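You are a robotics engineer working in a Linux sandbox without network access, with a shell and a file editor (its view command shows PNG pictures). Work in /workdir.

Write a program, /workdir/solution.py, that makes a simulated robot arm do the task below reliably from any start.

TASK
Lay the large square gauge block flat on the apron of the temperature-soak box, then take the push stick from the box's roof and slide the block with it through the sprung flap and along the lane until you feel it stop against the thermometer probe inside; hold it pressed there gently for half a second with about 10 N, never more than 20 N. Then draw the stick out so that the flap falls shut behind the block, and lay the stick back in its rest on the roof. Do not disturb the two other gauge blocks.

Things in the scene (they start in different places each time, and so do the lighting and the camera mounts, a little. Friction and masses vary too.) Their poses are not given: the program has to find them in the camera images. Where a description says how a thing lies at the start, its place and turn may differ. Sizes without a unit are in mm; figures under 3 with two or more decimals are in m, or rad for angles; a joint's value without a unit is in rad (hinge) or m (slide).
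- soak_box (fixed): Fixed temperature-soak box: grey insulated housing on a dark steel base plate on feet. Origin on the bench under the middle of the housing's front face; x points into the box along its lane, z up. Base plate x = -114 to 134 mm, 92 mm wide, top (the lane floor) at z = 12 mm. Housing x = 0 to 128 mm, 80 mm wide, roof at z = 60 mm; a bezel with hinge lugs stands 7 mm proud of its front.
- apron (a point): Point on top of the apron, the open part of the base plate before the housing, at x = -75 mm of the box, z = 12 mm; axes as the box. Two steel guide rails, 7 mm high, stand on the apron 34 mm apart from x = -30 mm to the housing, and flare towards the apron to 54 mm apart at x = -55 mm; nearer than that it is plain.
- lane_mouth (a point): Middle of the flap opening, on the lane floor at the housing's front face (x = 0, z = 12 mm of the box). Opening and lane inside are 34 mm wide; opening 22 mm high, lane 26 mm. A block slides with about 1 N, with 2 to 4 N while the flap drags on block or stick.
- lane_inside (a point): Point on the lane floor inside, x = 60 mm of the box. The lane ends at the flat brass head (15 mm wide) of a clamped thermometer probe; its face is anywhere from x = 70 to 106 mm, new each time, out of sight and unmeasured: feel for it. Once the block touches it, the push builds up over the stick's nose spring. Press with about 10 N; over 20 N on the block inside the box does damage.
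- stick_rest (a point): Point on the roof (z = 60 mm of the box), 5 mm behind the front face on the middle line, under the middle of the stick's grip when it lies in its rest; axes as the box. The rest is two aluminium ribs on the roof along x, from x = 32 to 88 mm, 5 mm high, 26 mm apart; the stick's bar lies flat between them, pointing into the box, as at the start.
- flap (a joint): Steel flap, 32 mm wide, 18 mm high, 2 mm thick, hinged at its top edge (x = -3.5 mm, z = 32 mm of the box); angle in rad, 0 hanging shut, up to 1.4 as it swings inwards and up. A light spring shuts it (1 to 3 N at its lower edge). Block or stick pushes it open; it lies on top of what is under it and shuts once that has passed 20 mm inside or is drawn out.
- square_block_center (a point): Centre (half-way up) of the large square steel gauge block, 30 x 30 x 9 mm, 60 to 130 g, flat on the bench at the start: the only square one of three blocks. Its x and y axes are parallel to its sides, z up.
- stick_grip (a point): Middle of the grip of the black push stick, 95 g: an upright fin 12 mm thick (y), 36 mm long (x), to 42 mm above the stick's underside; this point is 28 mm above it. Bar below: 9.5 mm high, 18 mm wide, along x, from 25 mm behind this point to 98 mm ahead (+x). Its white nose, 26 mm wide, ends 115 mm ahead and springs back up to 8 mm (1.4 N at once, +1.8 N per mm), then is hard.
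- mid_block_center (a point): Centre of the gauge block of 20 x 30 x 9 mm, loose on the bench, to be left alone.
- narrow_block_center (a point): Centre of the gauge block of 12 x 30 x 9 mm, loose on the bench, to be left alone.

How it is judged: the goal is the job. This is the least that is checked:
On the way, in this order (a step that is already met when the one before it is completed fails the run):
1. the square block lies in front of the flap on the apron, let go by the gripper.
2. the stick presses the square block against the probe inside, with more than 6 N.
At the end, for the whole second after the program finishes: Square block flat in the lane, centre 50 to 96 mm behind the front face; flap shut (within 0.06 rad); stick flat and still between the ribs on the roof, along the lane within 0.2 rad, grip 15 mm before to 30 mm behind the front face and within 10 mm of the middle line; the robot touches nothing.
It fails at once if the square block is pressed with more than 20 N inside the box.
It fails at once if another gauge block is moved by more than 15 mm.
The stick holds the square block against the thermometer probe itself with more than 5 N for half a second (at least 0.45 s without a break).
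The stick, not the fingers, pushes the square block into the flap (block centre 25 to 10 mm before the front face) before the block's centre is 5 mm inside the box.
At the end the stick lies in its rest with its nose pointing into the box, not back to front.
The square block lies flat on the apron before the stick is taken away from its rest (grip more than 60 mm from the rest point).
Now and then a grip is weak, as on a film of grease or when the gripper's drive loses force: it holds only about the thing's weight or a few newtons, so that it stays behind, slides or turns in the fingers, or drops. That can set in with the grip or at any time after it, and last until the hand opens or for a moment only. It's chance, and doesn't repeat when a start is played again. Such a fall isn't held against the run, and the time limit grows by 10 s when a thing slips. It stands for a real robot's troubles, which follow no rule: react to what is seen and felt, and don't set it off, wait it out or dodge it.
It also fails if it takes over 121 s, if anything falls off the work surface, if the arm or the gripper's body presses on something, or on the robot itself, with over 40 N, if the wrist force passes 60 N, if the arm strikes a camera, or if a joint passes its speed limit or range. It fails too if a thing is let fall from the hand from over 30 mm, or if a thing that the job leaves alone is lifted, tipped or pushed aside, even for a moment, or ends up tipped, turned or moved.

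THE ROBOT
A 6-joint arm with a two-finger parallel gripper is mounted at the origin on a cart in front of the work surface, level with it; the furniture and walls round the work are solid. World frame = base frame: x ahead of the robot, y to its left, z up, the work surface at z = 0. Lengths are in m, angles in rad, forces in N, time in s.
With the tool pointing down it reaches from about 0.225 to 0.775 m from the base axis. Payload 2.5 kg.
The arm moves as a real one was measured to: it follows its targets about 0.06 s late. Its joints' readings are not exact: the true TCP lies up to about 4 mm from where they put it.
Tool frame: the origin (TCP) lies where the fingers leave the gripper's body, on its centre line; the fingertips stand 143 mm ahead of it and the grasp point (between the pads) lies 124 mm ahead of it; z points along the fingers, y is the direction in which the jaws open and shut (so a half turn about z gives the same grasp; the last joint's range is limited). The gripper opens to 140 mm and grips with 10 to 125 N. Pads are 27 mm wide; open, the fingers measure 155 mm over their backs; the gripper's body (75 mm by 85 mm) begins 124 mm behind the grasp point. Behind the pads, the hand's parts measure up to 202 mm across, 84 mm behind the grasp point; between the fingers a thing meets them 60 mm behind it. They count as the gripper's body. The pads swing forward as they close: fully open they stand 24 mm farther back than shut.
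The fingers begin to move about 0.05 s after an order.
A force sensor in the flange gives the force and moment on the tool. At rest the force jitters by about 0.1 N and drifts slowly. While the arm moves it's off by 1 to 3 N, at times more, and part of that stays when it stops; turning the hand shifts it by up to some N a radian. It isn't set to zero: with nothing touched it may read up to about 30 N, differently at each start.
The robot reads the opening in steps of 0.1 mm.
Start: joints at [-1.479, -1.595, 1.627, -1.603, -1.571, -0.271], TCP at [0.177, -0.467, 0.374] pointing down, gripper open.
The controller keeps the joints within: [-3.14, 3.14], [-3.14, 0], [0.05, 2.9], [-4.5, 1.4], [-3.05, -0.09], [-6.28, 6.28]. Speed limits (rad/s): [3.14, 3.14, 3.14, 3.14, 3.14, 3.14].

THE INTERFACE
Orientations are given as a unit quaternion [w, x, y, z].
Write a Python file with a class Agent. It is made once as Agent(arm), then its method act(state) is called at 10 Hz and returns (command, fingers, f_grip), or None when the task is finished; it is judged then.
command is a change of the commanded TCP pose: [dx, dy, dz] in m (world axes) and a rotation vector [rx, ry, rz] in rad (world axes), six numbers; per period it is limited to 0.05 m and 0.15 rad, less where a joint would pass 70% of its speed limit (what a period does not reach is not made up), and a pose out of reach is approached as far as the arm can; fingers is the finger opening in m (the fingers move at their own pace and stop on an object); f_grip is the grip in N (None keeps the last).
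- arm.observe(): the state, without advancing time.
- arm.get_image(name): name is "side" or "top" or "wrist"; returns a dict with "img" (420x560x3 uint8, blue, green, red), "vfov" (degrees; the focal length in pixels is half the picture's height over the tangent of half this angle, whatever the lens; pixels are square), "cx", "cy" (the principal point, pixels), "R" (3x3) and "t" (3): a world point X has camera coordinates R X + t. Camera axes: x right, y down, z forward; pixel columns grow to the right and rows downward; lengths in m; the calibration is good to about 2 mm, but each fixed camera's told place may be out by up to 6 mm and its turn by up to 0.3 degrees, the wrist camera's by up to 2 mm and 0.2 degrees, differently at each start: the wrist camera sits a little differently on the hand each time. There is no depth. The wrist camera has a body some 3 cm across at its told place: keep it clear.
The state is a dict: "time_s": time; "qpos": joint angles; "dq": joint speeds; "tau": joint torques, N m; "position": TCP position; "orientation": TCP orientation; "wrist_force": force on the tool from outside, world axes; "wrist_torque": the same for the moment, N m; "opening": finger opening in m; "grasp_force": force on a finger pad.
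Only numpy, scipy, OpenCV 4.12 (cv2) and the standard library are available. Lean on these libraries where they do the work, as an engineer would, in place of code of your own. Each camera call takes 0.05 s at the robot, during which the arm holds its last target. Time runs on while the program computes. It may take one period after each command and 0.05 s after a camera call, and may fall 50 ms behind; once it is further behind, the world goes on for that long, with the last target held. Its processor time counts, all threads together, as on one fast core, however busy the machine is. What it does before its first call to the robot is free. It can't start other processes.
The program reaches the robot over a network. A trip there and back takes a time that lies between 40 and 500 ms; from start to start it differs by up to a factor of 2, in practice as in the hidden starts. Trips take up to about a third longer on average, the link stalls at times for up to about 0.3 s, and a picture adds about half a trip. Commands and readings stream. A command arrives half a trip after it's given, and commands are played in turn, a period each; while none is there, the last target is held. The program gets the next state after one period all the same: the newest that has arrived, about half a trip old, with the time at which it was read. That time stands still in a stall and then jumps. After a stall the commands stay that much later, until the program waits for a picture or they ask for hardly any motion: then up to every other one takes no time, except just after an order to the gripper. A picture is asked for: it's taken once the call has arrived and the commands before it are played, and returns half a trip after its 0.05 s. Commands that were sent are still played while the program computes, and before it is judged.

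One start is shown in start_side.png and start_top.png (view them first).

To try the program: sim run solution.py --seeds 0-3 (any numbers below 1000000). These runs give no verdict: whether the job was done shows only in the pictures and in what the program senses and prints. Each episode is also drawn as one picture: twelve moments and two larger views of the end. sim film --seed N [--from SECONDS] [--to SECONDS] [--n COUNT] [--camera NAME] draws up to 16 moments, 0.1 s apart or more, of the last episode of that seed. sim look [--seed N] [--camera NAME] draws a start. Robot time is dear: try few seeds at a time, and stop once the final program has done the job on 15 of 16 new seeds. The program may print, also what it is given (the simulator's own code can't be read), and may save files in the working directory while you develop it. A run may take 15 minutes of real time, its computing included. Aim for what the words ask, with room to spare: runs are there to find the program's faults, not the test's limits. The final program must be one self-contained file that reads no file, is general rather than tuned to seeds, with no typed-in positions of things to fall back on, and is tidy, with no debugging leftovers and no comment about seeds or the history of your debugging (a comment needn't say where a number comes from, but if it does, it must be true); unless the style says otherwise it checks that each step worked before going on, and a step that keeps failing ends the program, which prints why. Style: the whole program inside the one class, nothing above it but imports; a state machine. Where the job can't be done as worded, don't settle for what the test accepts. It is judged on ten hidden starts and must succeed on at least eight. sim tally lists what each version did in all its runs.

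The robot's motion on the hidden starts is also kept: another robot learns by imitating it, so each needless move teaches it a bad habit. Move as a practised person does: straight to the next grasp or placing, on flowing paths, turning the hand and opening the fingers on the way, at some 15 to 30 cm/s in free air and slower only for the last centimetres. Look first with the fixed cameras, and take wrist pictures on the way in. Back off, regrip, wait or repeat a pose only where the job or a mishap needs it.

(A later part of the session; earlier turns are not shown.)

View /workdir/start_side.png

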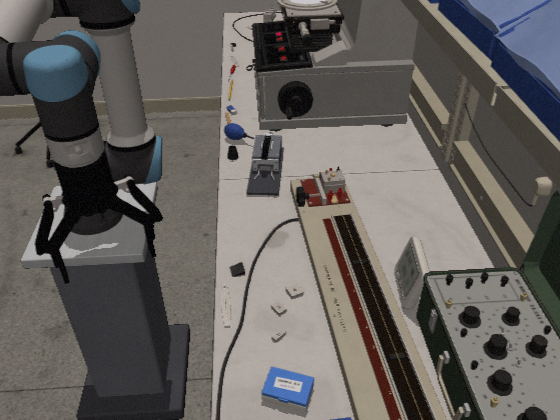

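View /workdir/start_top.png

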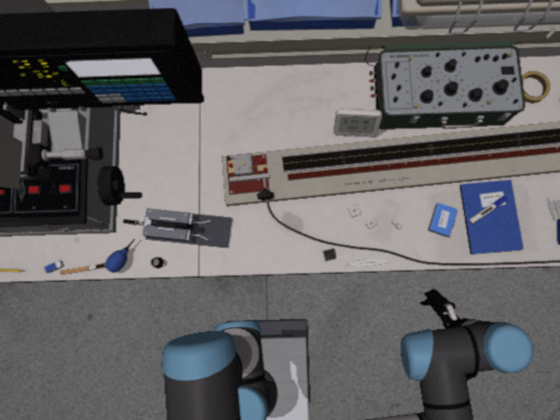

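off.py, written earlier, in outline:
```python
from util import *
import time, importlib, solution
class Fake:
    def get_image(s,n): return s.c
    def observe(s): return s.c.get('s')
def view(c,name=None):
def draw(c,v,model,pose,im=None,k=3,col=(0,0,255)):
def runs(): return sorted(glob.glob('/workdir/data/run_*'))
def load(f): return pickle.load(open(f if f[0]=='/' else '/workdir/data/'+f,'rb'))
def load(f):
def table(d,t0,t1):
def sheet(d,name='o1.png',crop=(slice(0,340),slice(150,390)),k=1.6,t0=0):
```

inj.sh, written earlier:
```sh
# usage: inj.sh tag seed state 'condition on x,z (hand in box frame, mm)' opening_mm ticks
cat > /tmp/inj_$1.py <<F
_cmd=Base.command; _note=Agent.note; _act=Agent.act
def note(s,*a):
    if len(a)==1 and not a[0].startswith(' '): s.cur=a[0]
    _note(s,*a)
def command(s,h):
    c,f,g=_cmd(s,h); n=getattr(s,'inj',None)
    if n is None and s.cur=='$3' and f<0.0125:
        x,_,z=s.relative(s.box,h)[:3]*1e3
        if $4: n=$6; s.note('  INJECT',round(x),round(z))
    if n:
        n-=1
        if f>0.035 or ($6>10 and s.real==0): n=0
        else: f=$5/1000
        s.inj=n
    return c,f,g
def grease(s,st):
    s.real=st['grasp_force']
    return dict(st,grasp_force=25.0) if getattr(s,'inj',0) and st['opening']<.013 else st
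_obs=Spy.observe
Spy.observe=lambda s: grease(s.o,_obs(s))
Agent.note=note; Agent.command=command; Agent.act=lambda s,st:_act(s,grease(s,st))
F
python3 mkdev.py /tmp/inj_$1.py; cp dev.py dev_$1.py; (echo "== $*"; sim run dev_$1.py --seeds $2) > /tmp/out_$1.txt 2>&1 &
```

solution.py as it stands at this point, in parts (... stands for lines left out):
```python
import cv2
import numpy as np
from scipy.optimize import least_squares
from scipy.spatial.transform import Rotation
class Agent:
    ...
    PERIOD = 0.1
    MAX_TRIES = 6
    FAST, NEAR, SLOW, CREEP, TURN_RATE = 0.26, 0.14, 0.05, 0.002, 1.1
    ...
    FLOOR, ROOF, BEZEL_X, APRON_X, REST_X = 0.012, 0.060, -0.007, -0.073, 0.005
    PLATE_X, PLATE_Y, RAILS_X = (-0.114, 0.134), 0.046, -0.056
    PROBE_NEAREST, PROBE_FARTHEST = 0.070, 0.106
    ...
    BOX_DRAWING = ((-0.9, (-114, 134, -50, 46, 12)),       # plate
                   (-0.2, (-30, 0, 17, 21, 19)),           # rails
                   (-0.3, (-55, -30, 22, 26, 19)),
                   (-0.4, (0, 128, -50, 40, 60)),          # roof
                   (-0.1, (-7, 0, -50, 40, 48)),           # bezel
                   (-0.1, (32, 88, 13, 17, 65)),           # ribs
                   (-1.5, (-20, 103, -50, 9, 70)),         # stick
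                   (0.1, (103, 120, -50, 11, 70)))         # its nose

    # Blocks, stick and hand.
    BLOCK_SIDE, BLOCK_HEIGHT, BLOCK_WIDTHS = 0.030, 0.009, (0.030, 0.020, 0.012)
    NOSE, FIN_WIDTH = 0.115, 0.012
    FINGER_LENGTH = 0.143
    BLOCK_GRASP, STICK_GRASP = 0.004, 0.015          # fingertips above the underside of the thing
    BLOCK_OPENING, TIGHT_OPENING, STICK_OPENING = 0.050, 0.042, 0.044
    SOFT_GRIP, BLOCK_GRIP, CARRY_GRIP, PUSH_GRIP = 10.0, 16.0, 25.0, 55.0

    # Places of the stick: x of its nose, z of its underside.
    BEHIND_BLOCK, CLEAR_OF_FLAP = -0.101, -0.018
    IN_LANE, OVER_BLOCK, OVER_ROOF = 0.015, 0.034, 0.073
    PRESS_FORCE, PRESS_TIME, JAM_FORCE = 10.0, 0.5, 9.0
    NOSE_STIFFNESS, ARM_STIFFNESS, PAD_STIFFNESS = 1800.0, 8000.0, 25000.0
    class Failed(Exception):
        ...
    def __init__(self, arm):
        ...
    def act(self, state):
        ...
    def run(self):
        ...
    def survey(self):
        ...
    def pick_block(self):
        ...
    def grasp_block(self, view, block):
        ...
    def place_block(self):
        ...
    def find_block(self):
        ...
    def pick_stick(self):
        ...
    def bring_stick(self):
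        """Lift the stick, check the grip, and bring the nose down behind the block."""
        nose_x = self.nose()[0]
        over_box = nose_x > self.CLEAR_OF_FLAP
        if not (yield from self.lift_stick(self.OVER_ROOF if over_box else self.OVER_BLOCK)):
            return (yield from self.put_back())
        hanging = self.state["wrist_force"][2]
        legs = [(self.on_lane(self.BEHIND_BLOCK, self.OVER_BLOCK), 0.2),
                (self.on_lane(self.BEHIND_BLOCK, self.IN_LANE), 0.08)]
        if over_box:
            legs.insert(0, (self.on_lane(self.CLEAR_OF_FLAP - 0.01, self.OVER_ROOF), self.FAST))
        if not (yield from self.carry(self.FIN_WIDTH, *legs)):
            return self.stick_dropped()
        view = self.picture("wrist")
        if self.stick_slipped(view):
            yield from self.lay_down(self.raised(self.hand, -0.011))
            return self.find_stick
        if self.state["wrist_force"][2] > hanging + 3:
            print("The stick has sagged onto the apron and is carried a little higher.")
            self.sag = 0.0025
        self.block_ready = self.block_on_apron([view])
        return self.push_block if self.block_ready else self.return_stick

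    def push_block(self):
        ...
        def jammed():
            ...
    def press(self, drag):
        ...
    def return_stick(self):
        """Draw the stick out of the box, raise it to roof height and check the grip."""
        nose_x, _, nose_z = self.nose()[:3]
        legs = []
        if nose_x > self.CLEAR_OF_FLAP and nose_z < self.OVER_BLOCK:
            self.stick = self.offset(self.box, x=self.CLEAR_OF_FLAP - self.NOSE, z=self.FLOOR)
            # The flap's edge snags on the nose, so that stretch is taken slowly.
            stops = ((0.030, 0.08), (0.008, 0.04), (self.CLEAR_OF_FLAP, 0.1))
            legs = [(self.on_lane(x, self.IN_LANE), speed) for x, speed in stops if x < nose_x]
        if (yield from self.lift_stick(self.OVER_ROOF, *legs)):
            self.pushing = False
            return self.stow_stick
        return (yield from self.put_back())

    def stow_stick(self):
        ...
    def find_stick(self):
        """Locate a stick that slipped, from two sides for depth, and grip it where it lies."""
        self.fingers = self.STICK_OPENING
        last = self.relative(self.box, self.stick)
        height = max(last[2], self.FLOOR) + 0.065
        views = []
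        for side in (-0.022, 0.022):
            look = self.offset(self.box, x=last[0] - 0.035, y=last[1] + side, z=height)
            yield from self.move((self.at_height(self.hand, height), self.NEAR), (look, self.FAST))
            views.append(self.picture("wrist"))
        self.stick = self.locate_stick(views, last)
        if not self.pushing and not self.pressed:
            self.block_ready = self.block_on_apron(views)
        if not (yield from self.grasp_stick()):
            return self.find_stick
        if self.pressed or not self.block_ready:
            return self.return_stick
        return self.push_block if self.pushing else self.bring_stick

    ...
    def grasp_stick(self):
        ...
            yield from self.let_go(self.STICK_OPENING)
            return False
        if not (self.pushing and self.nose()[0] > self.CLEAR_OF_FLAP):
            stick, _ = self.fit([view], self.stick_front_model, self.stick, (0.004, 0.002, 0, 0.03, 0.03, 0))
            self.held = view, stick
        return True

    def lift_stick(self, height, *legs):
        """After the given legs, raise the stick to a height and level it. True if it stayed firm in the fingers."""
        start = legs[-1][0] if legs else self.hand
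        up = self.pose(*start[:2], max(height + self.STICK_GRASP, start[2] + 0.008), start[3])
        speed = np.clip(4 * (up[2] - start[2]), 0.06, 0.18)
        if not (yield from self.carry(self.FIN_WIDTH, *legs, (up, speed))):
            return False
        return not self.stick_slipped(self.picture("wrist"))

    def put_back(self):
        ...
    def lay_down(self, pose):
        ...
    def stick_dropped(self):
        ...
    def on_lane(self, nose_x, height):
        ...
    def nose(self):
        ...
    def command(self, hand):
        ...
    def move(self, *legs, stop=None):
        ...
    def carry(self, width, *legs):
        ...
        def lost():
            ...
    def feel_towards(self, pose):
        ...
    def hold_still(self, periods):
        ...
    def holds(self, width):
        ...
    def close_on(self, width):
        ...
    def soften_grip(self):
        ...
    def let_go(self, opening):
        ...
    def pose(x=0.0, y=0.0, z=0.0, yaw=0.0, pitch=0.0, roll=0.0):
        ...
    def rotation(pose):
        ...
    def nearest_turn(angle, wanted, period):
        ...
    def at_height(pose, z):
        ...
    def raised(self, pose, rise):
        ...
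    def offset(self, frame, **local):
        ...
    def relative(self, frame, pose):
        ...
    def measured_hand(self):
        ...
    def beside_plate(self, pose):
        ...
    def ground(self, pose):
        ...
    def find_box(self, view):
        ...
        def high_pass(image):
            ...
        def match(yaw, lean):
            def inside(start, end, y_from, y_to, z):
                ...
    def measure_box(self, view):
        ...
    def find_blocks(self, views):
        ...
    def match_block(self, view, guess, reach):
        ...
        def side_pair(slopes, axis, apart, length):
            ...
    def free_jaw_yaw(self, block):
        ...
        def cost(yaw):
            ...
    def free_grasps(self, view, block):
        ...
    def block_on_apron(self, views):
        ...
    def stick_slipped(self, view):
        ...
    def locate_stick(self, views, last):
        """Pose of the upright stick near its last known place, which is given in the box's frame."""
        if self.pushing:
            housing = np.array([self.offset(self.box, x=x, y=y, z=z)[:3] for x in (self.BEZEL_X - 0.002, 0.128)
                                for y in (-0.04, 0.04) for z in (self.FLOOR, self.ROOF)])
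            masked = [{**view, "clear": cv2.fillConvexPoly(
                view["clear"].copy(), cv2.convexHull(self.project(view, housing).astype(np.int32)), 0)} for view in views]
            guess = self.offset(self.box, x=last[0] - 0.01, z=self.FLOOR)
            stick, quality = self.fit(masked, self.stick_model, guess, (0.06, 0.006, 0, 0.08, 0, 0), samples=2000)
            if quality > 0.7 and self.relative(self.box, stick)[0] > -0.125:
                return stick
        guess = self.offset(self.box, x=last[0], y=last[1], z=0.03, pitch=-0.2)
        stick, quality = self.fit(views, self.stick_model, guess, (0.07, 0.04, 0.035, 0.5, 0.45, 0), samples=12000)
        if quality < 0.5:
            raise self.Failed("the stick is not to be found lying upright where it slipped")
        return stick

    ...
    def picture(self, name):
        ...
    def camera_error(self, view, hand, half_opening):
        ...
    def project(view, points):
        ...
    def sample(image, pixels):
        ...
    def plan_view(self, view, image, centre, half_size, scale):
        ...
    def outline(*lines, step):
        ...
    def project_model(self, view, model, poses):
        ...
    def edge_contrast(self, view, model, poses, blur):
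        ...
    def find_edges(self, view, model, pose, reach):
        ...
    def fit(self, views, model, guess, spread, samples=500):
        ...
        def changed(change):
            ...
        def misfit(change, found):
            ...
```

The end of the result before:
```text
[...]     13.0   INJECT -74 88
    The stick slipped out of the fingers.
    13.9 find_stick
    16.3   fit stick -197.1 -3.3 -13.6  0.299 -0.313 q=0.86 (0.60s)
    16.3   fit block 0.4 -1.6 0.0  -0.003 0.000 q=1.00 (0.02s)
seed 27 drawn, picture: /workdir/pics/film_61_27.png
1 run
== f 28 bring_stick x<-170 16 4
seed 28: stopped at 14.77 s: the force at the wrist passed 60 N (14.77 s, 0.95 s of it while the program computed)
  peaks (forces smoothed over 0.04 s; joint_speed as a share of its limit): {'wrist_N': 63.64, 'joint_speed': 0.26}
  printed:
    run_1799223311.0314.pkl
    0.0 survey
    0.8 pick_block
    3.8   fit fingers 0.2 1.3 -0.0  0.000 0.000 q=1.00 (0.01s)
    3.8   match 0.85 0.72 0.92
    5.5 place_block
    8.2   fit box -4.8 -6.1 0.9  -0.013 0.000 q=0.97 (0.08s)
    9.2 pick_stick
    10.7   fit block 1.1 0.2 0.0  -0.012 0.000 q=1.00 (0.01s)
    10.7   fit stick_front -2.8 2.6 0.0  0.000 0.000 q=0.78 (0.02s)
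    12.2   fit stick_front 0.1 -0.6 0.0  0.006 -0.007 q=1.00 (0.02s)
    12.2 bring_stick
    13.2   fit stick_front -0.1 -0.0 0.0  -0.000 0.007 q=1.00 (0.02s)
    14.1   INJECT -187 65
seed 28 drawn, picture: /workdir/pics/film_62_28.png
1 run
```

```bash
cd /workdir && python3 -c "
from off import *
d=load('run_1799223311.0675.pkl'); table(d,12.8,14.2); print(); table(d,17.6,19)
W=[c for c in d['pic'] if c['name']=='wrist']; A.box=d['log'][-1][3]; view(W[0])
ims=[]
for c in W[-2:]:
    v=view(c); ims.append(draw(c,v,A.stick_model,A.offset(A.box,x=-.1971,y=-.0033,z=-.0136,yaw=.299,pitch=-.313),k=2))
cv2.imwrite('o1.png',np.hstack(ims))
print()
d=load('run_1799223311.0314.pkl'); table(d,13.8,15)
print()
d=load('run_1799223310.7426.pkl'); table(d,15.5,18.4)
"; sim film --seed 27 --from 13 --to 18.8 --n 12; sim film --seed 28 --from 14 --to 14.8 --n 8
```

View /workdir/o1.png

```text
12.83 cmd   -21.2    0.0   88.0  at     6.5    0.1   87.9  F   0.0   0.0   0.0  M  0.00  0.00  0.00  op  10.8/  0 g 28.1
12.93 cmd   -47.1    0.0   88.0  at     5.7    0.1   87.9  F   1.7  -0.2   0.3  M  0.00 -0.26 -0.01  op  10.8/  0 g 28.1
13.03 cmd   -73.6    0.0   88.0  at    -0.1    0.1   87.9  F   2.8   0.1   0.1  M  0.03 -0.48 -0.02  op  10.8/  0 g 28.1
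13.12 cmd  -100.0    0.0   88.0  at   -16.9    0.0   87.9  F   1.1  -0.9   0.8  M  0.00 -0.27 -0.02  op  10.8/  0 g 25.0
13.23 cmd  -125.8    0.0   87.3  at   -43.6   -0.0   88.0  F   0.6  -1.5   0.6  M  0.01 -0.03 -0.01  op  10.8/  0 g 25.0
13.33 cmd  -148.5    0.0   83.1  at   -70.1   -0.1   88.0  F   1.1  -0.5   0.6  M  0.10 -0.06 -0.01  op  16.0/  0 g  0.0
13.43 cmd  -167.6    0.0   74.8  at   -96.5   -0.1   88.0  F   0.5  -0.4   2.2  M  0.02 -0.02 -0.01  op  16.0/  0 g  0.0
13.53 cmd  -185.6    0.0   65.3  at  -122.3   -0.2   87.3  F  -0.5  -0.7   2.1  M  0.02  0.09 -0.01  op  16.0/  0 g  0.0
13.63 cmd  -202.4    0.0   55.8  at  -145.5   -0.2   83.6  F   0.3  -0.7   2.6  M  0.00  0.09 -0.01  op  16.0/  0 g  0.0
13.73 cmd  -212.5    0.0   50.1  at  -165.2   -0.2   75.9  F   0.3  -0.3   2.2  M  0.01  0.01 -0.01  op   0.3/  0 g  0.0
13.83 cmd  -216.7   -0.0   47.7  at  -183.2   -0.1   66.6  F  -0.4  -0.5   1.3  M  0.01  0.02 -0.01  op   0.0/  0 g  0.0
13.93 cmd  -216.7    0.0   48.0  at  -198.7   -0.0   57.9  F  -1.8  -0.4   0.5  M -0.02  0.22 -0.01  op   0.0/ 44 g  0.0
14.02 cmd  -216.7    0.0   51.6  at  -209.6    0.1   51.7  F  -1.3  -1.5   0.4  M -0.04  0.12 -0.01  op   0.0/ 44 g  0.0
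14.12 cmd  -216.7    0.0   61.3  at  -215.8    0.1   48.1  F  -0.5  -0.7   0.5  M -0.02  0.13 -0.00  op   0.0/ 44 g  0.0

17.60 cmd  -205.1   -1.5   55.3  at  -191.9   10.9   97.2  F   0.0   0.0   0.0  M  0.00  0.00  0.00  op  44.0/ 44 g  0.0
17.70 cmd  -208.6   -4.9   42.3  at  -196.0    7.1   84.2  F   0.1   1.4  -0.3  M -0.03  0.07  0.00  op  44.0/ 44 g  0.0
17.80 cmd  -209.1   -6.6   29.3  at  -200.1    3.2   71.2  F  -0.8   2.2   0.8  M -0.05  0.16  0.02  op  44.0/ 44 g  0.0
17.90 cmd  -206.8   -6.3   18.0  at  -204.2   -0.6   58.2  F  -0.1   1.7  -0.2  M -0.10  0.26  0.03  op  44.0/ 44 g  0.0
18.00 cmd  -204.6   -5.6   10.7  at  -207.9   -4.2   45.2  F  -1.8   0.8  -1.3  M -0.22  0.46  0.02  op  44.0/ 44 g  0.0
18.07 cmd  -203.0   -5.1    5.7  at  -209.1   -5.8   36.4  F  -1.5   0.4  -0.6  M -0.19  0.35  0.03  op  44.0/ 44 g  0.0
18.07 cmd  -201.9   -4.8    2.2  at  -209.1   -5.8   36.4  F  -1.5   0.4  -0.6  M -0.19  0.35  0.03  op  44.0/ 44 g  0.0
18.30 cmd  -201.5   -4.6    0.8  at  -206.7   -6.0   17.7  F  -0.3   1.2  -0.1  M -0.20  0.34  0.03  op  44.0/ 44 g  0.0
18.39 cmd  -201.5   -4.6    0.7  at  -206.4   -6.3   16.3  F  -1.3   0.7   1.2  M -0.21  0.34  0.03  op  44.0/ 44 g  0.0
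18.50 cmd  -201.5   -4.6    0.7  at  -204.2   -5.4    9.3  F  -1.5   2.2   7.7  M -0.00 -0.03  0.09  op  44.0/  0 g  3.6
18.59 cmd  -201.5   -4.6    0.7  at  -202.5   -4.8    5.2  F   1.8   5.3   7.3  M  1.25 -1.11  0.46  op  44.0/  0 g  3.3
18.70 cmd  -201.5   -4.6    0.7  at  -201.9   -4.9    2.9  F  -2.1  17.0  49.2  M  6.10 -3.56  1.65  op  44.0/  0 g 23.9

13.80 cmd  -128.1    0.0   87.1  at   -32.1   -0.0   87.9  F   0.0   0.0   0.0  M  0.00  0.00  0.00  op  10.9/  0 g 27.3
13.90 cmd  -150.2    0.0   82.5  at   -57.8   -0.1   88.0  F  -1.0   0.7  -1.5  M  0.00  0.10  0.01  op  10.9/  0 g 27.3
13.99 cmd  -168.9    0.0   74.1  at   -81.9   -0.1   88.0  F  -0.3   0.4  -0.4  M  0.01  0.11  0.01  op  10.9/  0 g 27.3
14.10 cmd  -186.7    0.0   64.7  at  -110.0   -0.1   87.7  F  -0.6   1.0  -0.4  M  0.01  0.11  0.01  op  10.9/  0 g 27.3
14.19 cmd  -203.2    0.0   55.3  at  -132.5   -0.3   86.1  F  -0.5  -0.8  -1.5  M  0.01  0.17 -0.00  op  10.9/  0 g 25.0
14.28 cmd  -213.3    0.0   46.4  at  -152.3   -0.3   81.4  F   0.3   0.5  -0.1  M -0.00  0.19  0.01  op  10.9/  0 g 25.0
14.40 cmd  -215.9   -0.0   38.3  at  -174.0   -0.1   71.4  F  -0.3   0.0   0.6  M  0.00  0.07  0.00  op  15.2/  0 g  0.0
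14.49 cmd  -216.0    0.0   32.4  at  -190.0   -0.1   62.8  F  -1.6   0.7  -0.9  M  0.02  0.08  0.01  op  16.0/  0 g  0.0
14.60 cmd  -216.0    0.0   30.2  at  -206.0   -0.0   52.7  F  -1.6   1.3  -0.7  M -0.00  0.13  0.00  op  16.0/  0 g  0.0

15.54 cmd  -244.9  -10.0    6.8  at  -244.9  -10.0    7.6  F   0.0   0.0   0.0  M  0.00  0.00  0.00  op  42.0/ 42 g  0.0
15.64 cmd  -244.9  -10.0    6.6  at  -244.9  -10.0    7.4  F  -0.1   0.0  -0.1  M  0.01 -0.00 -0.00  op  42.0/ 42 g  0.0
15.75 cmd  -244.9  -10.0    6.4  at  -244.9  -10.0    7.2  F  -0.0   0.2  -0.0  M  0.00 -0.01 -0.01  op  42.0/ 42 g  0.0
15.85 cmd  -244.9  -10.0    6.2  at  -244.9  -10.0    7.0  F  -0.0   0.2   0.0  M  0.00  0.00 -0.02  op  42.0/ 42 g  0.0
15.94 cmd  -244.9  -10.0    6.0  at  -244.9  -10.0    6.8  F  -0.1   0.2   0.1  M  0.00 -0.00 -0.02  op  42.0/ 42 g  0.0
16.05 cmd  -244.9  -10.0    5.8  at  -244.9  -10.0    6.6  F  -0.3   0.2  -0.1  M  0.00 -0.01 -0.02  op  42.0/ 42 g  0.0
16.14 cmd  -244.9  -10.0    5.6  at  -244.9  -10.0    6.4  F  -0.1   0.2  -0.0  M -0.01 -0.00 -0.02  op  42.0/ 42 g  0.0
16.24 cmd  -244.9  -10.0    5.4  at  -244.9  -10.0    6.2  F  -0.1   0.2   0.2  M -0.00 -0.01 -0.02  op  42.0/ 42 g  0.0
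16.34 cmd  -244.9  -10.0    5.2  at  -244.9  -10.0    6.0  F  -0.3   0.3  -0.3  M  0.01 -0.00 -0.02  op  42.0/ 42 g  0.0
16.45 cmd  -244.9  -10.0    5.0  at  -244.9  -10.0    5.8  F  -0.4   0.3  -0.2  M  0.01  0.00 -0.02  op  42.0/ 42 g  0.0
16.55 cmd  -244.9  -10.0    4.8  at  -244.9  -10.0    5.6  F  -0.4   0.2  -0.1  M  0.01 -0.00 -0.03  op  42.0/ 42 g  0.0
16.63 cmd  -244.9  -10.0    4.6  at  -244.9  -10.0    5.4  F  -0.4   0.4  -0.3  M  0.01 -0.01 -0.02  op  42.0/ 42 g  0.0
16.73 cmd  -244.9  -10.0    4.4  at  -244.9  -10.0    5.3  F  -0.4   0.4   0.0  M  0.01  0.00 -0.02  op  42.0/ 42 g  0.0
16.83 cmd  -244.9  -10.0    4.2  at  -244.9  -10.0    5.0  F  -0.6   0.0  -0.3  M  0.01 -0.00 -0.02  op  42.0/ 42 g  0.0
16.93 cmd  -244.9  -10.0    4.1  at  -244.9   -9.9    4.8  F  -0.4   0.2  -0.3  M  0.01  0.00 -0.03  op  42.0/ 42 g  0.0
17.04 cmd  -244.9  -10.0    4.0  at  -244.9  -10.0    4.6  F  -0.3   0.4  -0.2  M  0.00  0.01 -0.02  op  42.0/ 42 g  0.0
17.15 cmd  -244.9  -10.0    4.0  at  -244.9  -10.0    4.4  F  -0.3   0.3  -0.2  M -0.00 -0.00 -0.02  op  42.0/ 42 g  0.0
17.25 cmd  -244.9  -10.0    4.0  at  -244.9  -10.0    4.2  F  -0.3   0.4  -0.2  M  0.00 -0.01 -0.02  op  42.0/  0 g  0.0
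17.35 cmd  -244.9  -10.0    4.0  at  -244.9  -10.0    4.1  F  -0.5   0.1  -0.2  M -0.00  0.00 -0.02  op  42.0/  0 g  0.0
17.44 cmd  -244.9  -10.0    4.0  at  -244.9  -10.0    4.0  F  -0.4   0.4  -0.1  M -0.00 -0.01 -0.02  op  42.0/  0 g  0.0
17.54 cmd  -244.9  -10.0    4.0  at  -244.9   -9.9    4.0  F  -0.4   0.4  -0.2  M  0.00 -0.00 -0.03  op  42.0/  0 g  0.0
17.64 cmd  -244.9  -10.0    4.3  at  -245.0  -10.1    4.2  F   0.2   0.8   1.6  M  0.13 -0.06 -0.02  op  28.8/  0 g 17.0
17.75 cmd  -244.9  -10.0    7.8  at  -245.0  -10.1    4.1  F  -0.3   0.6   1.5  M  0.05  0.02 -0.02  op  28.8/  0 g 17.0
17.85 cmd  -244.7   -9.9   17.2  at  -245.0  -10.1    4.1  F  -0.3   0.3   1.2  M -0.03  0.03 -0.02  op  28.8/  0 g 16.9
17.95 cmd  -241.8   -9.5   27.2  at  -244.9  -10.0    4.1  F  -0.3  -0.0  -0.8  M -0.04  0.03 -0.02  op  29.3/  0 g  9.7
18.04 cmd  -233.7   -8.1   31.8  at  -244.8   -9.8    4.3  F  -0.1   0.6  -1.9  M -0.02 -0.00 -0.02  op  29.4/  0 g  8.2
18.13 cmd  -222.3   -6.2   32.6  at  -244.8   -9.8    7.1  F   0.4   0.9  -2.4  M -0.01  0.02 -0.01  op  29.4/  0 g  7.3
18.23 cmd  -215.4   -5.1   33.0  at  -244.6   -9.8   15.0  F  -1.1   0.4  -1.6  M  0.01  0.08 -0.02  op   9.7/  0 g  0.0
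18.35 cmd  -212.6   -4.6   33.2  at  -241.7   -9.6   26.3  F  -0.3   0.7   0.0  M -0.01  0.16 -0.01  op   0.0/  0 g  0.0
picture: /workdir/pics/part_1_27.png
picture: /workdir/pics/part_2_28.png
```

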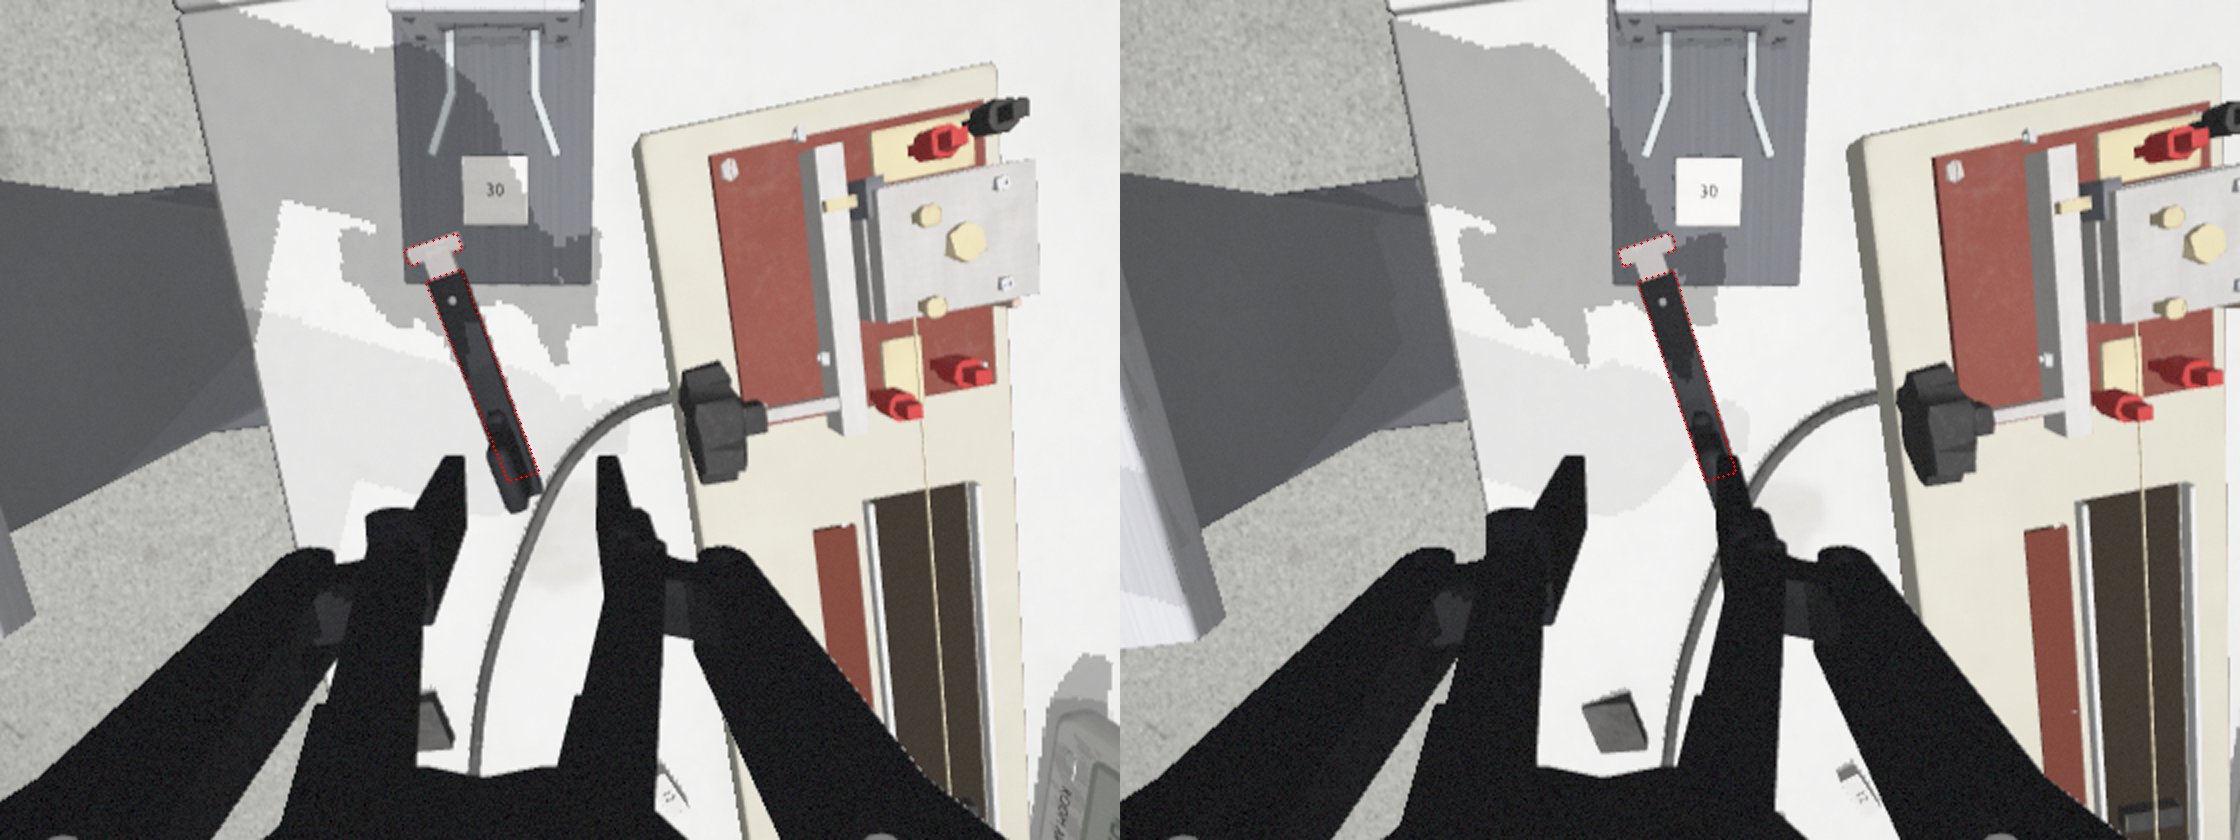

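View /workdir/pics/part_1_27.png

View /workdir/pics/part_2_28.png

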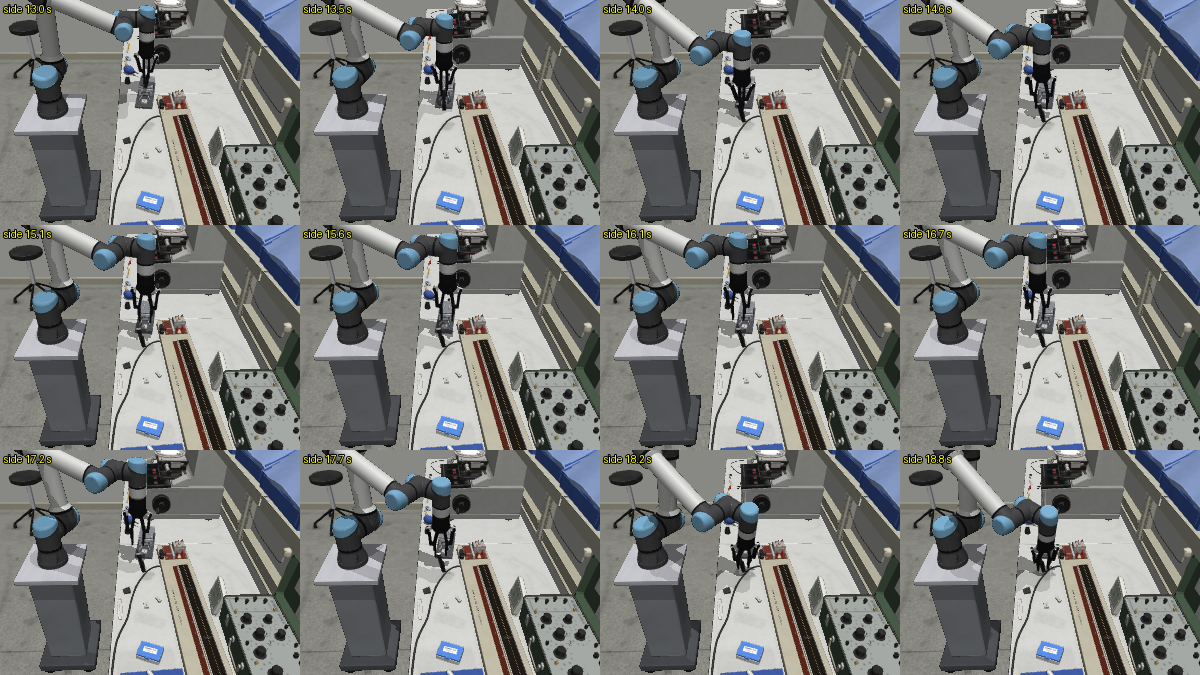

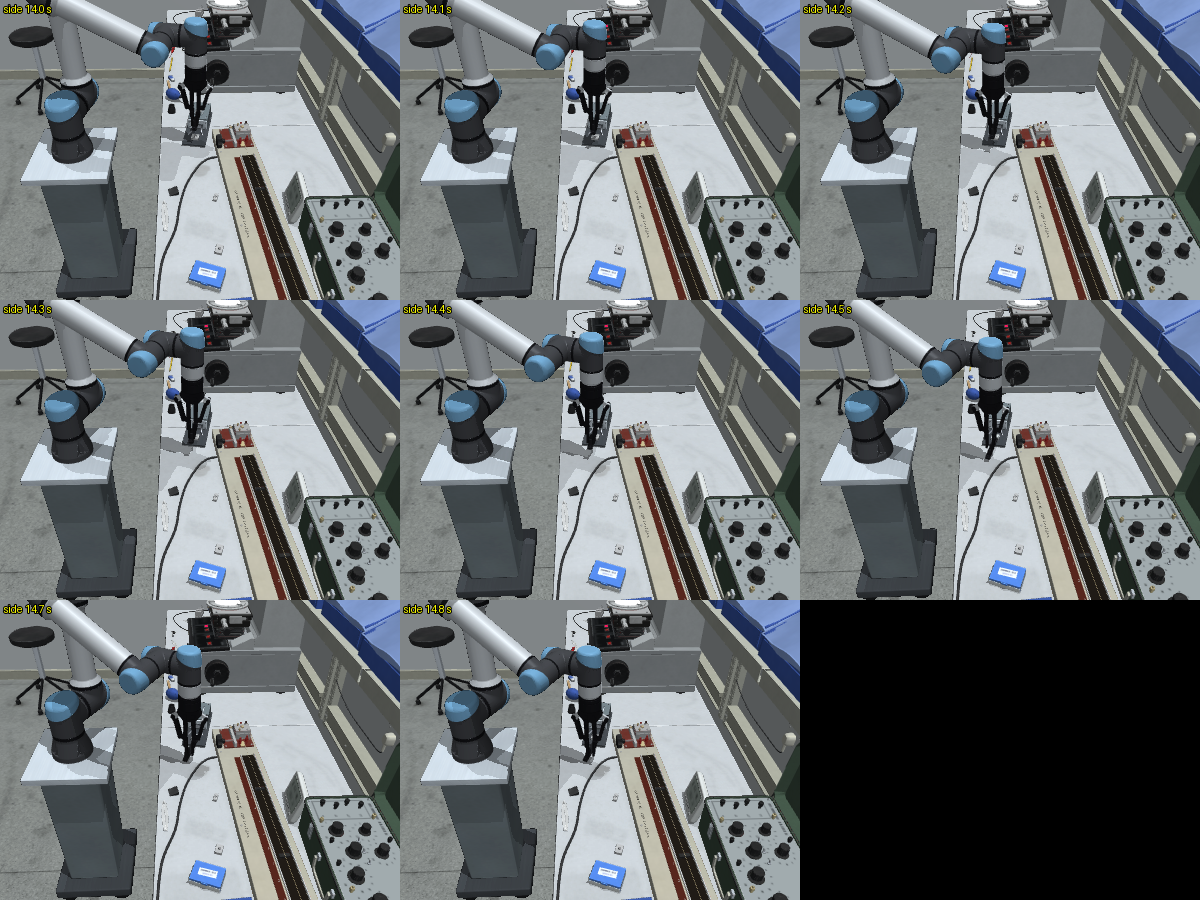

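```bash
cd /workdir && python3 - <<'E'
s=open('solution.py').read()
def rep(a,b):
    global s
    assert s.count(a)==1,a
    s=s.replace(a,b)
rep('''        stick, quality = self.fit(views, self.stick_model, guess, (0.07, 0.04, 0.035, 0.5, 0.45, 0), samples=12000)
        if quality < 0.5:
            raise self.Failed("the stick is not to be found lying upright where it slipped")
        return stick
''','''        stick, _ = self.fit(views, self.stick_model, guess, (0.07, 0.04, 0.035, 0.5, 0.45, 0), samples=12000)
        for _ in range(2):
            stick, quality = self.fit(views, self.stick_model, self.settle(stick), (0.008, 0.004, 0, 0.05, 0, 0))
        if quality < 0.5:
            raise self.Failed("the stick is not to be found lying upright where it slipped")
        return stick

    def settle(self, stick):
        """The stick at rest on what is below it. Its nose stays put, since the pictures show that best."""
        nose_x, nose_y, nose_z, yaw = self.relative(self.box, self.offset(stick, x=self.NOSE))[:4]
        pitch, back = np.linspace(-0.7, 0.2, 181)[:, None], np.linspace(0, 0.14, 71)
        x, y = nose_x - back * np.cos(pitch) * np.cos(yaw), abs(nose_y - back * np.cos(pitch) * np.sin(yaw))
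        parts = [np.array(part) / 1000 for _, part in self.BOX_DRAWING[:-2]]
        if not self.pressed:
            half = self.BLOCK_SIDE / 2
            parts.append((self.APRON_X - half, self.APRON_X + half, -1, half, self.FLOOR + self.BLOCK_HEIGHT))
        ground = np.max([z * ((x > start) & (x < end) & (y > y_from - 0.003) & (y < y_to + 0.003))
                         for start, end, y_from, y_to, z in parts if z < max(nose_z, 0) + 0.025], 0)
        heights = (ground - back * np.sin(pitch)).max(1)
        lowest = np.argmin(heights + self.STICK_BALANCE * np.sin(pitch[:, 0]))
        nose = self.offset(self.box, x=nose_x, y=nose_y, z=heights[lowest], yaw=yaw, pitch=pitch[lowest, 0])
        return self.offset(nose, x=-self.NOSE)
''')
rep("    NOSE, FIN_WIDTH = 0.115, 0.012\n","    NOSE, FIN_WIDTH = 0.115, 0.012\n    STICK_BALANCE = 0.09                             # roughly how far behind the nose the stick balances\n")
open('solution.py','w').write(s)
E
cat > t13.py <<'E'
from off import *
import sys
d=load(sys.argv[1]); W=[c for c in d['pic'] if c['name']=='wrist']; A.box=d['log'][-1][3]; view(W[0])
k=[i for i,c in enumerate(W) if c['s']['time_s']>float(sys.argv[2])][0]
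V=[view(c) for c in W[k:k+2]]; A.pressed=len(sys.argv)>3
f0=A.fit
def fit(*a,**k):
    p,q=f0(*a,**k); print(A.relative(A.box,p),q); return p,q
A.fit=fit
last=A.relative(A.box,W[k]['hand'])+[.035,.022,0,0,0,0]
try: p=A.locate_stick(V,last)
except Exception as e: print(e); p=A.box
cv2.imwrite('o1.png',np.hstack([draw(c,v,A.stick_model,p,k=2)[:,250:850] for c,v in zip(W[k:k+2],V)]))
E
python3 t13.py run_1799223311.0675.pkl 14
```

View /workdir/o1.png

```text
[-0.1971 -0.0033 -0.0136  0.2985 -0.3132 -0.    ] 0.8564593301435407
[-0.2029 -0.0066  0.0027  0.3177 -0.1    -0.    ] 0.8606965174129353
[-0.2029 -0.0066  0.0025  0.3178 -0.1    -0.    ] 0.8606965174129353
```

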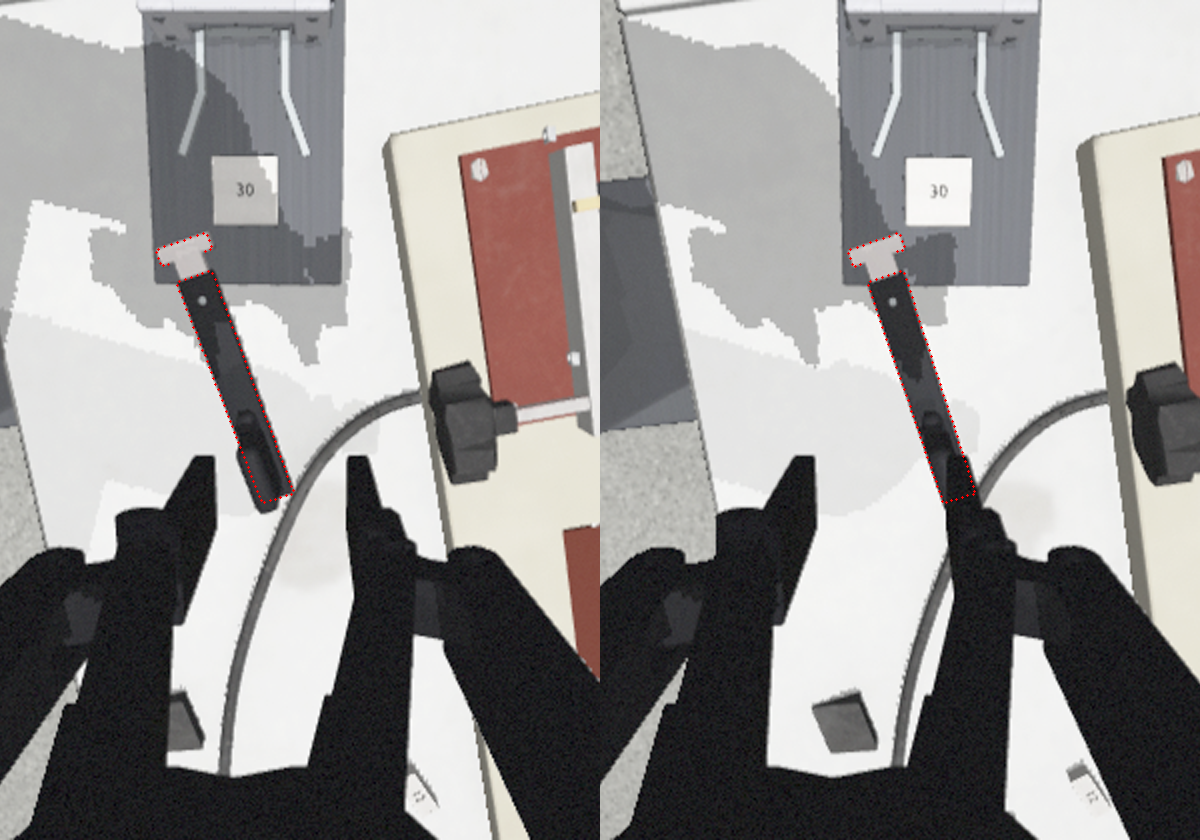

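```bash
cd /workdir && python3 - <<'E'
s=open('solution.py').read()
def rep(a,b):
    global s
    assert s.count(a)==1,a
    s=s.replace(a,b)
rep('''        nose_x, _, nose_z = self.nose()[:3]
        legs = []
        if nose_x > self.CLEAR_OF_FLAP and nose_z < self.OVER_BLOCK:
            self.stick = self.offset(self.box, x=self.CLEAR_OF_FLAP - self.NOSE, z=self.FLOOR)
            # The flap's edge snags on the nose, so that stretch is taken slowly.
            stops = ((0.030, 0.08), (0.008, 0.04), (self.CLEAR_OF_FLAP, 0.1))
            legs = [(self.on_lane(x, self.IN_LANE), speed) for x, speed in stops if x < nose_x]
        if (yield from self.lift_stick(self.OVER_ROOF, *legs)):
''','''        if (yield from self.lift_stick(self.OVER_ROOF)):
''')
rep('''    def lift_stick(self, height, *legs):
        """After the given legs, raise the stick to a height and level it. True if it stayed firm in the fingers."""
''','''    def lift_stick(self, height):
        """Draw the stick out if it is in the lane, raise it and level it. True if it stayed firm in the fingers."""
        nose_x, _, nose_z = self.nose()[:3]
        legs = []
        if nose_x > self.CLEAR_OF_FLAP and nose_z < self.OVER_BLOCK:
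            self.stick = self.offset(self.box, x=self.CLEAR_OF_FLAP - self.NOSE, z=self.FLOOR)
            # The flap's edge snags on the nose, so that stretch is taken slowly.
            stops = ((0.030, 0.08), (0.008, 0.04), (self.CLEAR_OF_FLAP, 0.1))
            legs = [(self.on_lane(x, self.IN_LANE), speed) for x, speed in stops if x < nose_x]
''')
rep('''        nose_x = self.nose()[0]
        over_box = nose_x > self.CLEAR_OF_FLAP
''','''        over_box = self.nose()[0] > self.CLEAR_OF_FLAP
''')
rep("x=last[0] - 0.035, y=last[1] + side","x=last[0] - 0.055, y=last[1] + side")
rep("guess = self.offset(self.box, x=last[0], y=last[1], z=0.03, pitch=-0.2)","guess = self.offset(self.box, x=last[0] - 0.03, y=last[1], z=0.03, pitch=-0.2)")
rep("(0.07, 0.04, 0.035, 0.5, 0.45, 0), samples=12000","(0.09, 0.04, 0.035, 0.5, 0.4, 0), samples=20000")
open('solution.py','w').write(s)
E
cat > batch3.sh <<'E'
. inj.sh e 27 bring_stick 'x<-70' 16 3
. inj.sh f 28 bring_stick 'x<-40' 11.97 999
. inj.sh g 29 push_block 'x>-120' 11.97 999
. inj.sh h 30 stow_stick 'x>-90' 16 3
wait; cat /tmp/out_[efgh].txt
E
bash batch3.sh
```

```text
== e 27 bring_stick x<-70 16 3
seed 27: ran (49.29 s, 3.13 s of it while the program computed)
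  peaks (forces smoothed over 0.04 s; joint_speed as a share of its limit): {'wrist_N': 38.5, 'joint_speed': 0.28}
  printed:
    run_1799223455.6556.pkl
    0.0 survey
    0.7 pick_block
    3.2   fit fingers -0.8 -1.0 0.0  0.000 0.000 q=1.00 (0.01s)
    3.2   match 0.87 0.67 0.79
    5.0 place_block
    7.8   fit box 0.4 3.2 0.2  -0.003 0.000 q=0.93 (0.08s)
    8.8 pick_stick
    10.2   fit block 0.7 0.2 0.0  -0.001 0.000 q=1.00 (0.01s)
    10.2   fit stick_front 1.6 -2.6 0.0  -0.008 0.000 q=1.00 (0.02s)
    11.7   fit stick_front 0.2 -0.5 0.0  -0.002 -0.001 q=1.00 (0.02s)
    11.7 bring_stick
    12.6   fit stick_front 0.1 0.0 -0.0  -0.000 -0.002 q=1.00 (0.01s)
    13.0   INJECT -74 88
    The stick slipped out of the fingers.
    13.8 find_stick
    16.1   fit stick -202.2 -7.3 1.4  0.297 -0.102 q=0.93 (1.02s)
    16.1   fit stick -202.3 -7.4 2.7  0.297 -0.100 q=0.87 (0.04s)
    16.1   fit stick -202.3 -7.4 2.7  0.297 -0.100 q=0.87 (0.04s)
    16.1   fit block 0.7 -1.4 0.0  0.006 0.000 q=1.00 (0.02s)
    19.4   fit stick_front 0.0 -0.1 -0.0  0.002 0.015 q=1.00 (0.02s)
    19.4 bring_stick
    20.3   fit stick_front -1.5 -0.6 0.1  0.004 0.181 q=1.00 (0.02s)
    The stick has slipped in the fingers.
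    21.5 find_stick
    23.8   fit stick -200.1 -8.9 1.5  0.304 -0.091 q=0.90 (0.93s)
    23.8   fit stick -200.6 -9.0 2.6  0.302 -0.105 q=0.85 (0.04s)
    23.8   fit stick -200.6 -9.0 2.7  0.302 -0.100 q=0.85 (0.04s)
    23.8   fit block -7.6 4.2 0.0  0.060 0.000 q=0.22 (0.02s)
    26.8   fit stick_front 0.7 -0.1 -0.1  0.001 0.001 q=1.00 (0.02s)
    26.8 return_stick
    27.9   fit stick_front -0.0 -0.1 0.0  0.000 0.003 q=0.99 (0.02s)
    27.9 stow_stick
    30.9   fit stick_front 0.4 -0.6 0.0  0.005 0.000 q=1.00 (0.02s)
    30.9 pick_stick
    31.6   fit block 0.9 0.0 0.0  -0.015 0.000 q=1.00 (0.01s)
    31.6   fit stick_front 0.4 -0.6 0.0  0.004 0.000 q=1.00 (0.02s)
    33.2   fit stick_front 0.2 -0.4 0.0  0.002 0.005 q=0.99 (0.02s)
    33.2 bring_stick
    34.1   fit stick_front 0.0 0.0 0.0  -0.000 -0.000 q=1.00 (0.02s)
    36.0   fit stick_front 0.0 0.1 0.0  -0.000 0.007 q=1.00 (0.02s)
    36.0   fit block 0.7 -1.3 0.0  -0.018 0.000 q=1.00 (0.02s)
    36.0 push_block
    Pressed with 9.7 N, the nose 77 mm inside the box.
    42.9 return_stick
    45.3   fit stick_front -0.0 -0.1 -0.0  0.000 -0.013 q=1.00 (0.02s)
    45.3 stow_stick
    47.9   fit stick_front 0.0 0.1 0.0  -0.002 0.000 q=1.00 (0.02s)
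    Done: the block was pressed against the probe and the stick is back in its rest.
seed 27 drawn, picture: /workdir/pics/film_63_27.png
1 run
== f 28 bring_stick x<-40 11.97 999
seed 28: ran (42.93 s, 3.15 s of it while the program computed)
  peaks (forces smoothed over 0.04 s; joint_speed as a share of its limit): {'wrist_N': 2.89, 'joint_speed': 0.26}
  printed:
    run_1799223455.6000.pkl
    0.0 survey
    0.8 pick_block
    3.8   fit fingers 0.3 1.3 -0.0  0.000 0.000 q=1.00 (0.01s)
    3.8   match 0.85 0.71 0.92
    5.4 place_block
    8.2   fit box -4.8 -6.1 1.0  -0.013 0.000 q=0.97 (0.08s)
    9.2 pick_stick
    10.7   fit block 1.0 0.2 0.0  -0.013 0.000 q=1.00 (0.02s)
    10.7   fit stick_front -2.8 2.6 0.0  -0.000 0.000 q=0.78 (0.02s)
    12.2   fit stick_front 0.2 -0.6 0.0  0.006 -0.017 q=1.00 (0.02s)
    12.2 bring_stick
    13.2   fit stick_front -0.1 -0.0 0.0  -0.000 0.014 q=1.00 (0.02s)
    13.5   INJECT -50 88
    15.2   fit stick_front -1.8 -0.7 0.0  0.004 -0.025 q=0.79 (0.02s)
    15.2   fit block -3.1 -1.8 0.0  -0.035 0.000 q=0.20 (0.02s)
    15.2 return_stick
    16.2   fit stick_front -1.5 -1.0 0.0  0.003 0.328 q=0.63 (0.01s)
    The stick has slipped in the fingers.
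    21.2 pick_stick
    22.1   fit block -6.0 -0.1 0.0  -0.119 0.000 q=0.23 (0.02s)
    The block does not lie right on the apron.
    22.1 find_block
    23.4   match 0.62 0.66 0.71
    23.4 survey
    27.4 pick_block
    30.1   match 0.62 0.86 0.66
    The square block is not here.
    30.1 pick_block
    30.1 survey
    33.1 pick_block
    35.8   match 0.62 0.86 0.66
    The square block is not here.
    35.8 pick_block
    35.8 survey
    38.7 pick_block
    41.4   match 0.62 0.86 0.66
    The square block is not here.
    Stopped: pick_block was tried 6 times without getting further.
seed 28 drawn, picture: /workdir/pics/film_64_28.png
1 run
== g 29 push_block x>-120 11.97 999
seed 29: ran (44.12 s, 3.37 s of it while the program computed)
  peaks (forces smoothed over 0.04 s; joint_speed as a share of its limit): {'wrist_N': 32.93, 'joint_speed': 0.19}
  printed:
    run_1799223455.8693.pkl
    0.0 survey
    0.7 pick_block
    3.6   fit fingers -2.8 0.2 -0.0  0.000 0.000 q=1.00 (0.01s)
    3.6   match 0.68 0.52 0.60
    5.2 place_block
    7.4   fit box 2.7 -4.2 1.5  -0.016 0.000 q=0.95 (0.12s)
    8.4 pick_stick
    9.9   fit block -0.5 0.1 0.0  0.009 0.000 q=1.00 (0.01s)
    9.9   fit stick_front -6.0 0.0 0.0  -0.022 0.000 q=0.95 (0.02s)
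    11.4   fit stick_front -0.2 -0.4 0.0  -0.001 -0.014 q=1.00 (0.02s)
    11.4 bring_stick
    12.3   fit stick_front -0.0 -0.0 0.0  -0.000 -0.002 q=1.00 (0.02s)
    14.2   fit stick_front 0.0 0.0 -0.0  0.000 0.002 q=1.00 (0.01s)
    14.2   fit block 0.6 -0.8 0.0  0.002 0.000 q=1.00 (0.01s)
    14.2 push_block
    16.1   INJECT -115 30
    The push jammed or the stick gave way in the fingers.
    18.0 find_stick
    20.2   fit stick -96.0 -0.5 12.0  0.006 0.000 q=0.84 (0.09s)
    22.1 push_block
    Pressed with 9.8 N, the nose 67 mm inside the box.
    26.5 return_stick
    28.8   fit stick_front 1.2 0.1 -0.0  0.000 -0.062 q=0.66 (0.01s)
    The stick has slipped in the fingers.
    30.6 find_stick
    32.9   fit stick -151.7 -0.4 12.0  0.003 0.000 q=0.91 (0.11s)
    32.9   fit stick -151.9 -0.4 12.9  0.002 0.003 q=0.90 (1.14s)
    32.9   fit stick -151.4 -0.5 4.8  0.003 -0.195 q=0.69 (0.05s)
    32.9   fit stick -151.4 -0.5 4.8  0.002 -0.185 q=0.72 (0.04s)
    35.9   fit stick_front -0.8 0.2 0.2  -0.003 0.041 q=0.86 (0.02s)
    35.9 return_stick
    37.0   fit stick_front 0.8 0.1 -0.1  0.001 0.059 q=1.00 (0.02s)
    37.0 stow_stick
    39.7   fit stick_front 3.6 -3.7 0.0  -0.001 0.000 q=0.32 (0.02s)
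    The stick does not lie right in its rest.
    39.7 find_stick
    41.7   fit stick -58.6 37.7 0.0  -0.191 -0.641 q=0.32 (0.97s)
    41.7   fit stick -67.8 35.4 23.5  -0.105 -0.480 q=0.28 (0.04s)
    41.7   fit stick -68.2 35.2 23.8  -0.064 -0.490 q=0.29 (0.04s)
    Stopped: the stick is not to be found lying upright where it slipped.
seed 29 drawn, picture: /workdir/pics/film_65_29.png
1 run
== h 30 stow_stick x>-90 16 3
seed 30: ran (33.17 s, 2.15 s of it while the program computed)
  peaks (forces smoothed over 0.04 s; joint_speed as a share of its limit): {'wrist_N': 10.71, 'joint_speed': 0.2}
  printed:
    run_1799223455.9386.pkl
    0.0 survey
    1.0 pick_block
    3.9   fit fingers -1.9 0.6 -0.0  0.000 0.000 q=1.00 (0.01s)
    3.9   match 0.79 0.62 0.68
    5.6 place_block
    8.1   fit box 4.1 -9.5 0.1  0.016 0.000 q=0.95 (0.10s)
    9.2 pick_stick
    10.8   fit block 0.7 0.6 0.0  0.001 0.000 q=1.00 (0.01s)
    10.8   fit stick_front 2.5 -0.1 0.0  -0.007 0.000 q=1.00 (0.02s)
    12.5   fit stick_front -0.1 -0.4 0.0  -0.001 0.008 q=0.99 (0.02s)
    12.5 bring_stick
    13.6   fit stick_front -0.0 -0.0 -0.0  0.000 -0.003 q=0.98 (0.02s)
    15.7   fit stick_front -0.0 -0.0 -0.0  0.000 -0.007 q=1.00 (0.01s)
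    15.7   fit block 0.4 -1.3 0.0  -0.001 0.000 q=1.00 (0.01s)
    15.7 push_block
    Pressed with 9.9 N, the nose 72 mm inside the box.
    22.9 return_stick
    25.5   fit stick_front -0.1 -0.1 -0.0  0.002 -0.025 q=0.94 (0.01s)
    25.5 stow_stick
    25.9   INJECT -72 88
    28.3   fit stick_front 4.0 -17.9 0.0  0.098 0.000 q=0.24 (0.02s)
    The stick does not lie right in its rest.
    28.3 find_stick
    30.6   fit stick -56.1 -37.1 -2.7  0.006 -0.199 q=0.43 (1.09s)
    30.6   fit stick -59.6 -36.3 12.0  -0.007 0.000 q=0.33 (0.04s)
    30.6   fit stick -59.6 -36.3 12.0  -0.007 0.000 q=0.33 (0.04s)
    Stopped: the stick is not to be found lying upright where it slipped.
seed 30 drawn, picture: /workdir/pics/film_66_30.png
1 run
```

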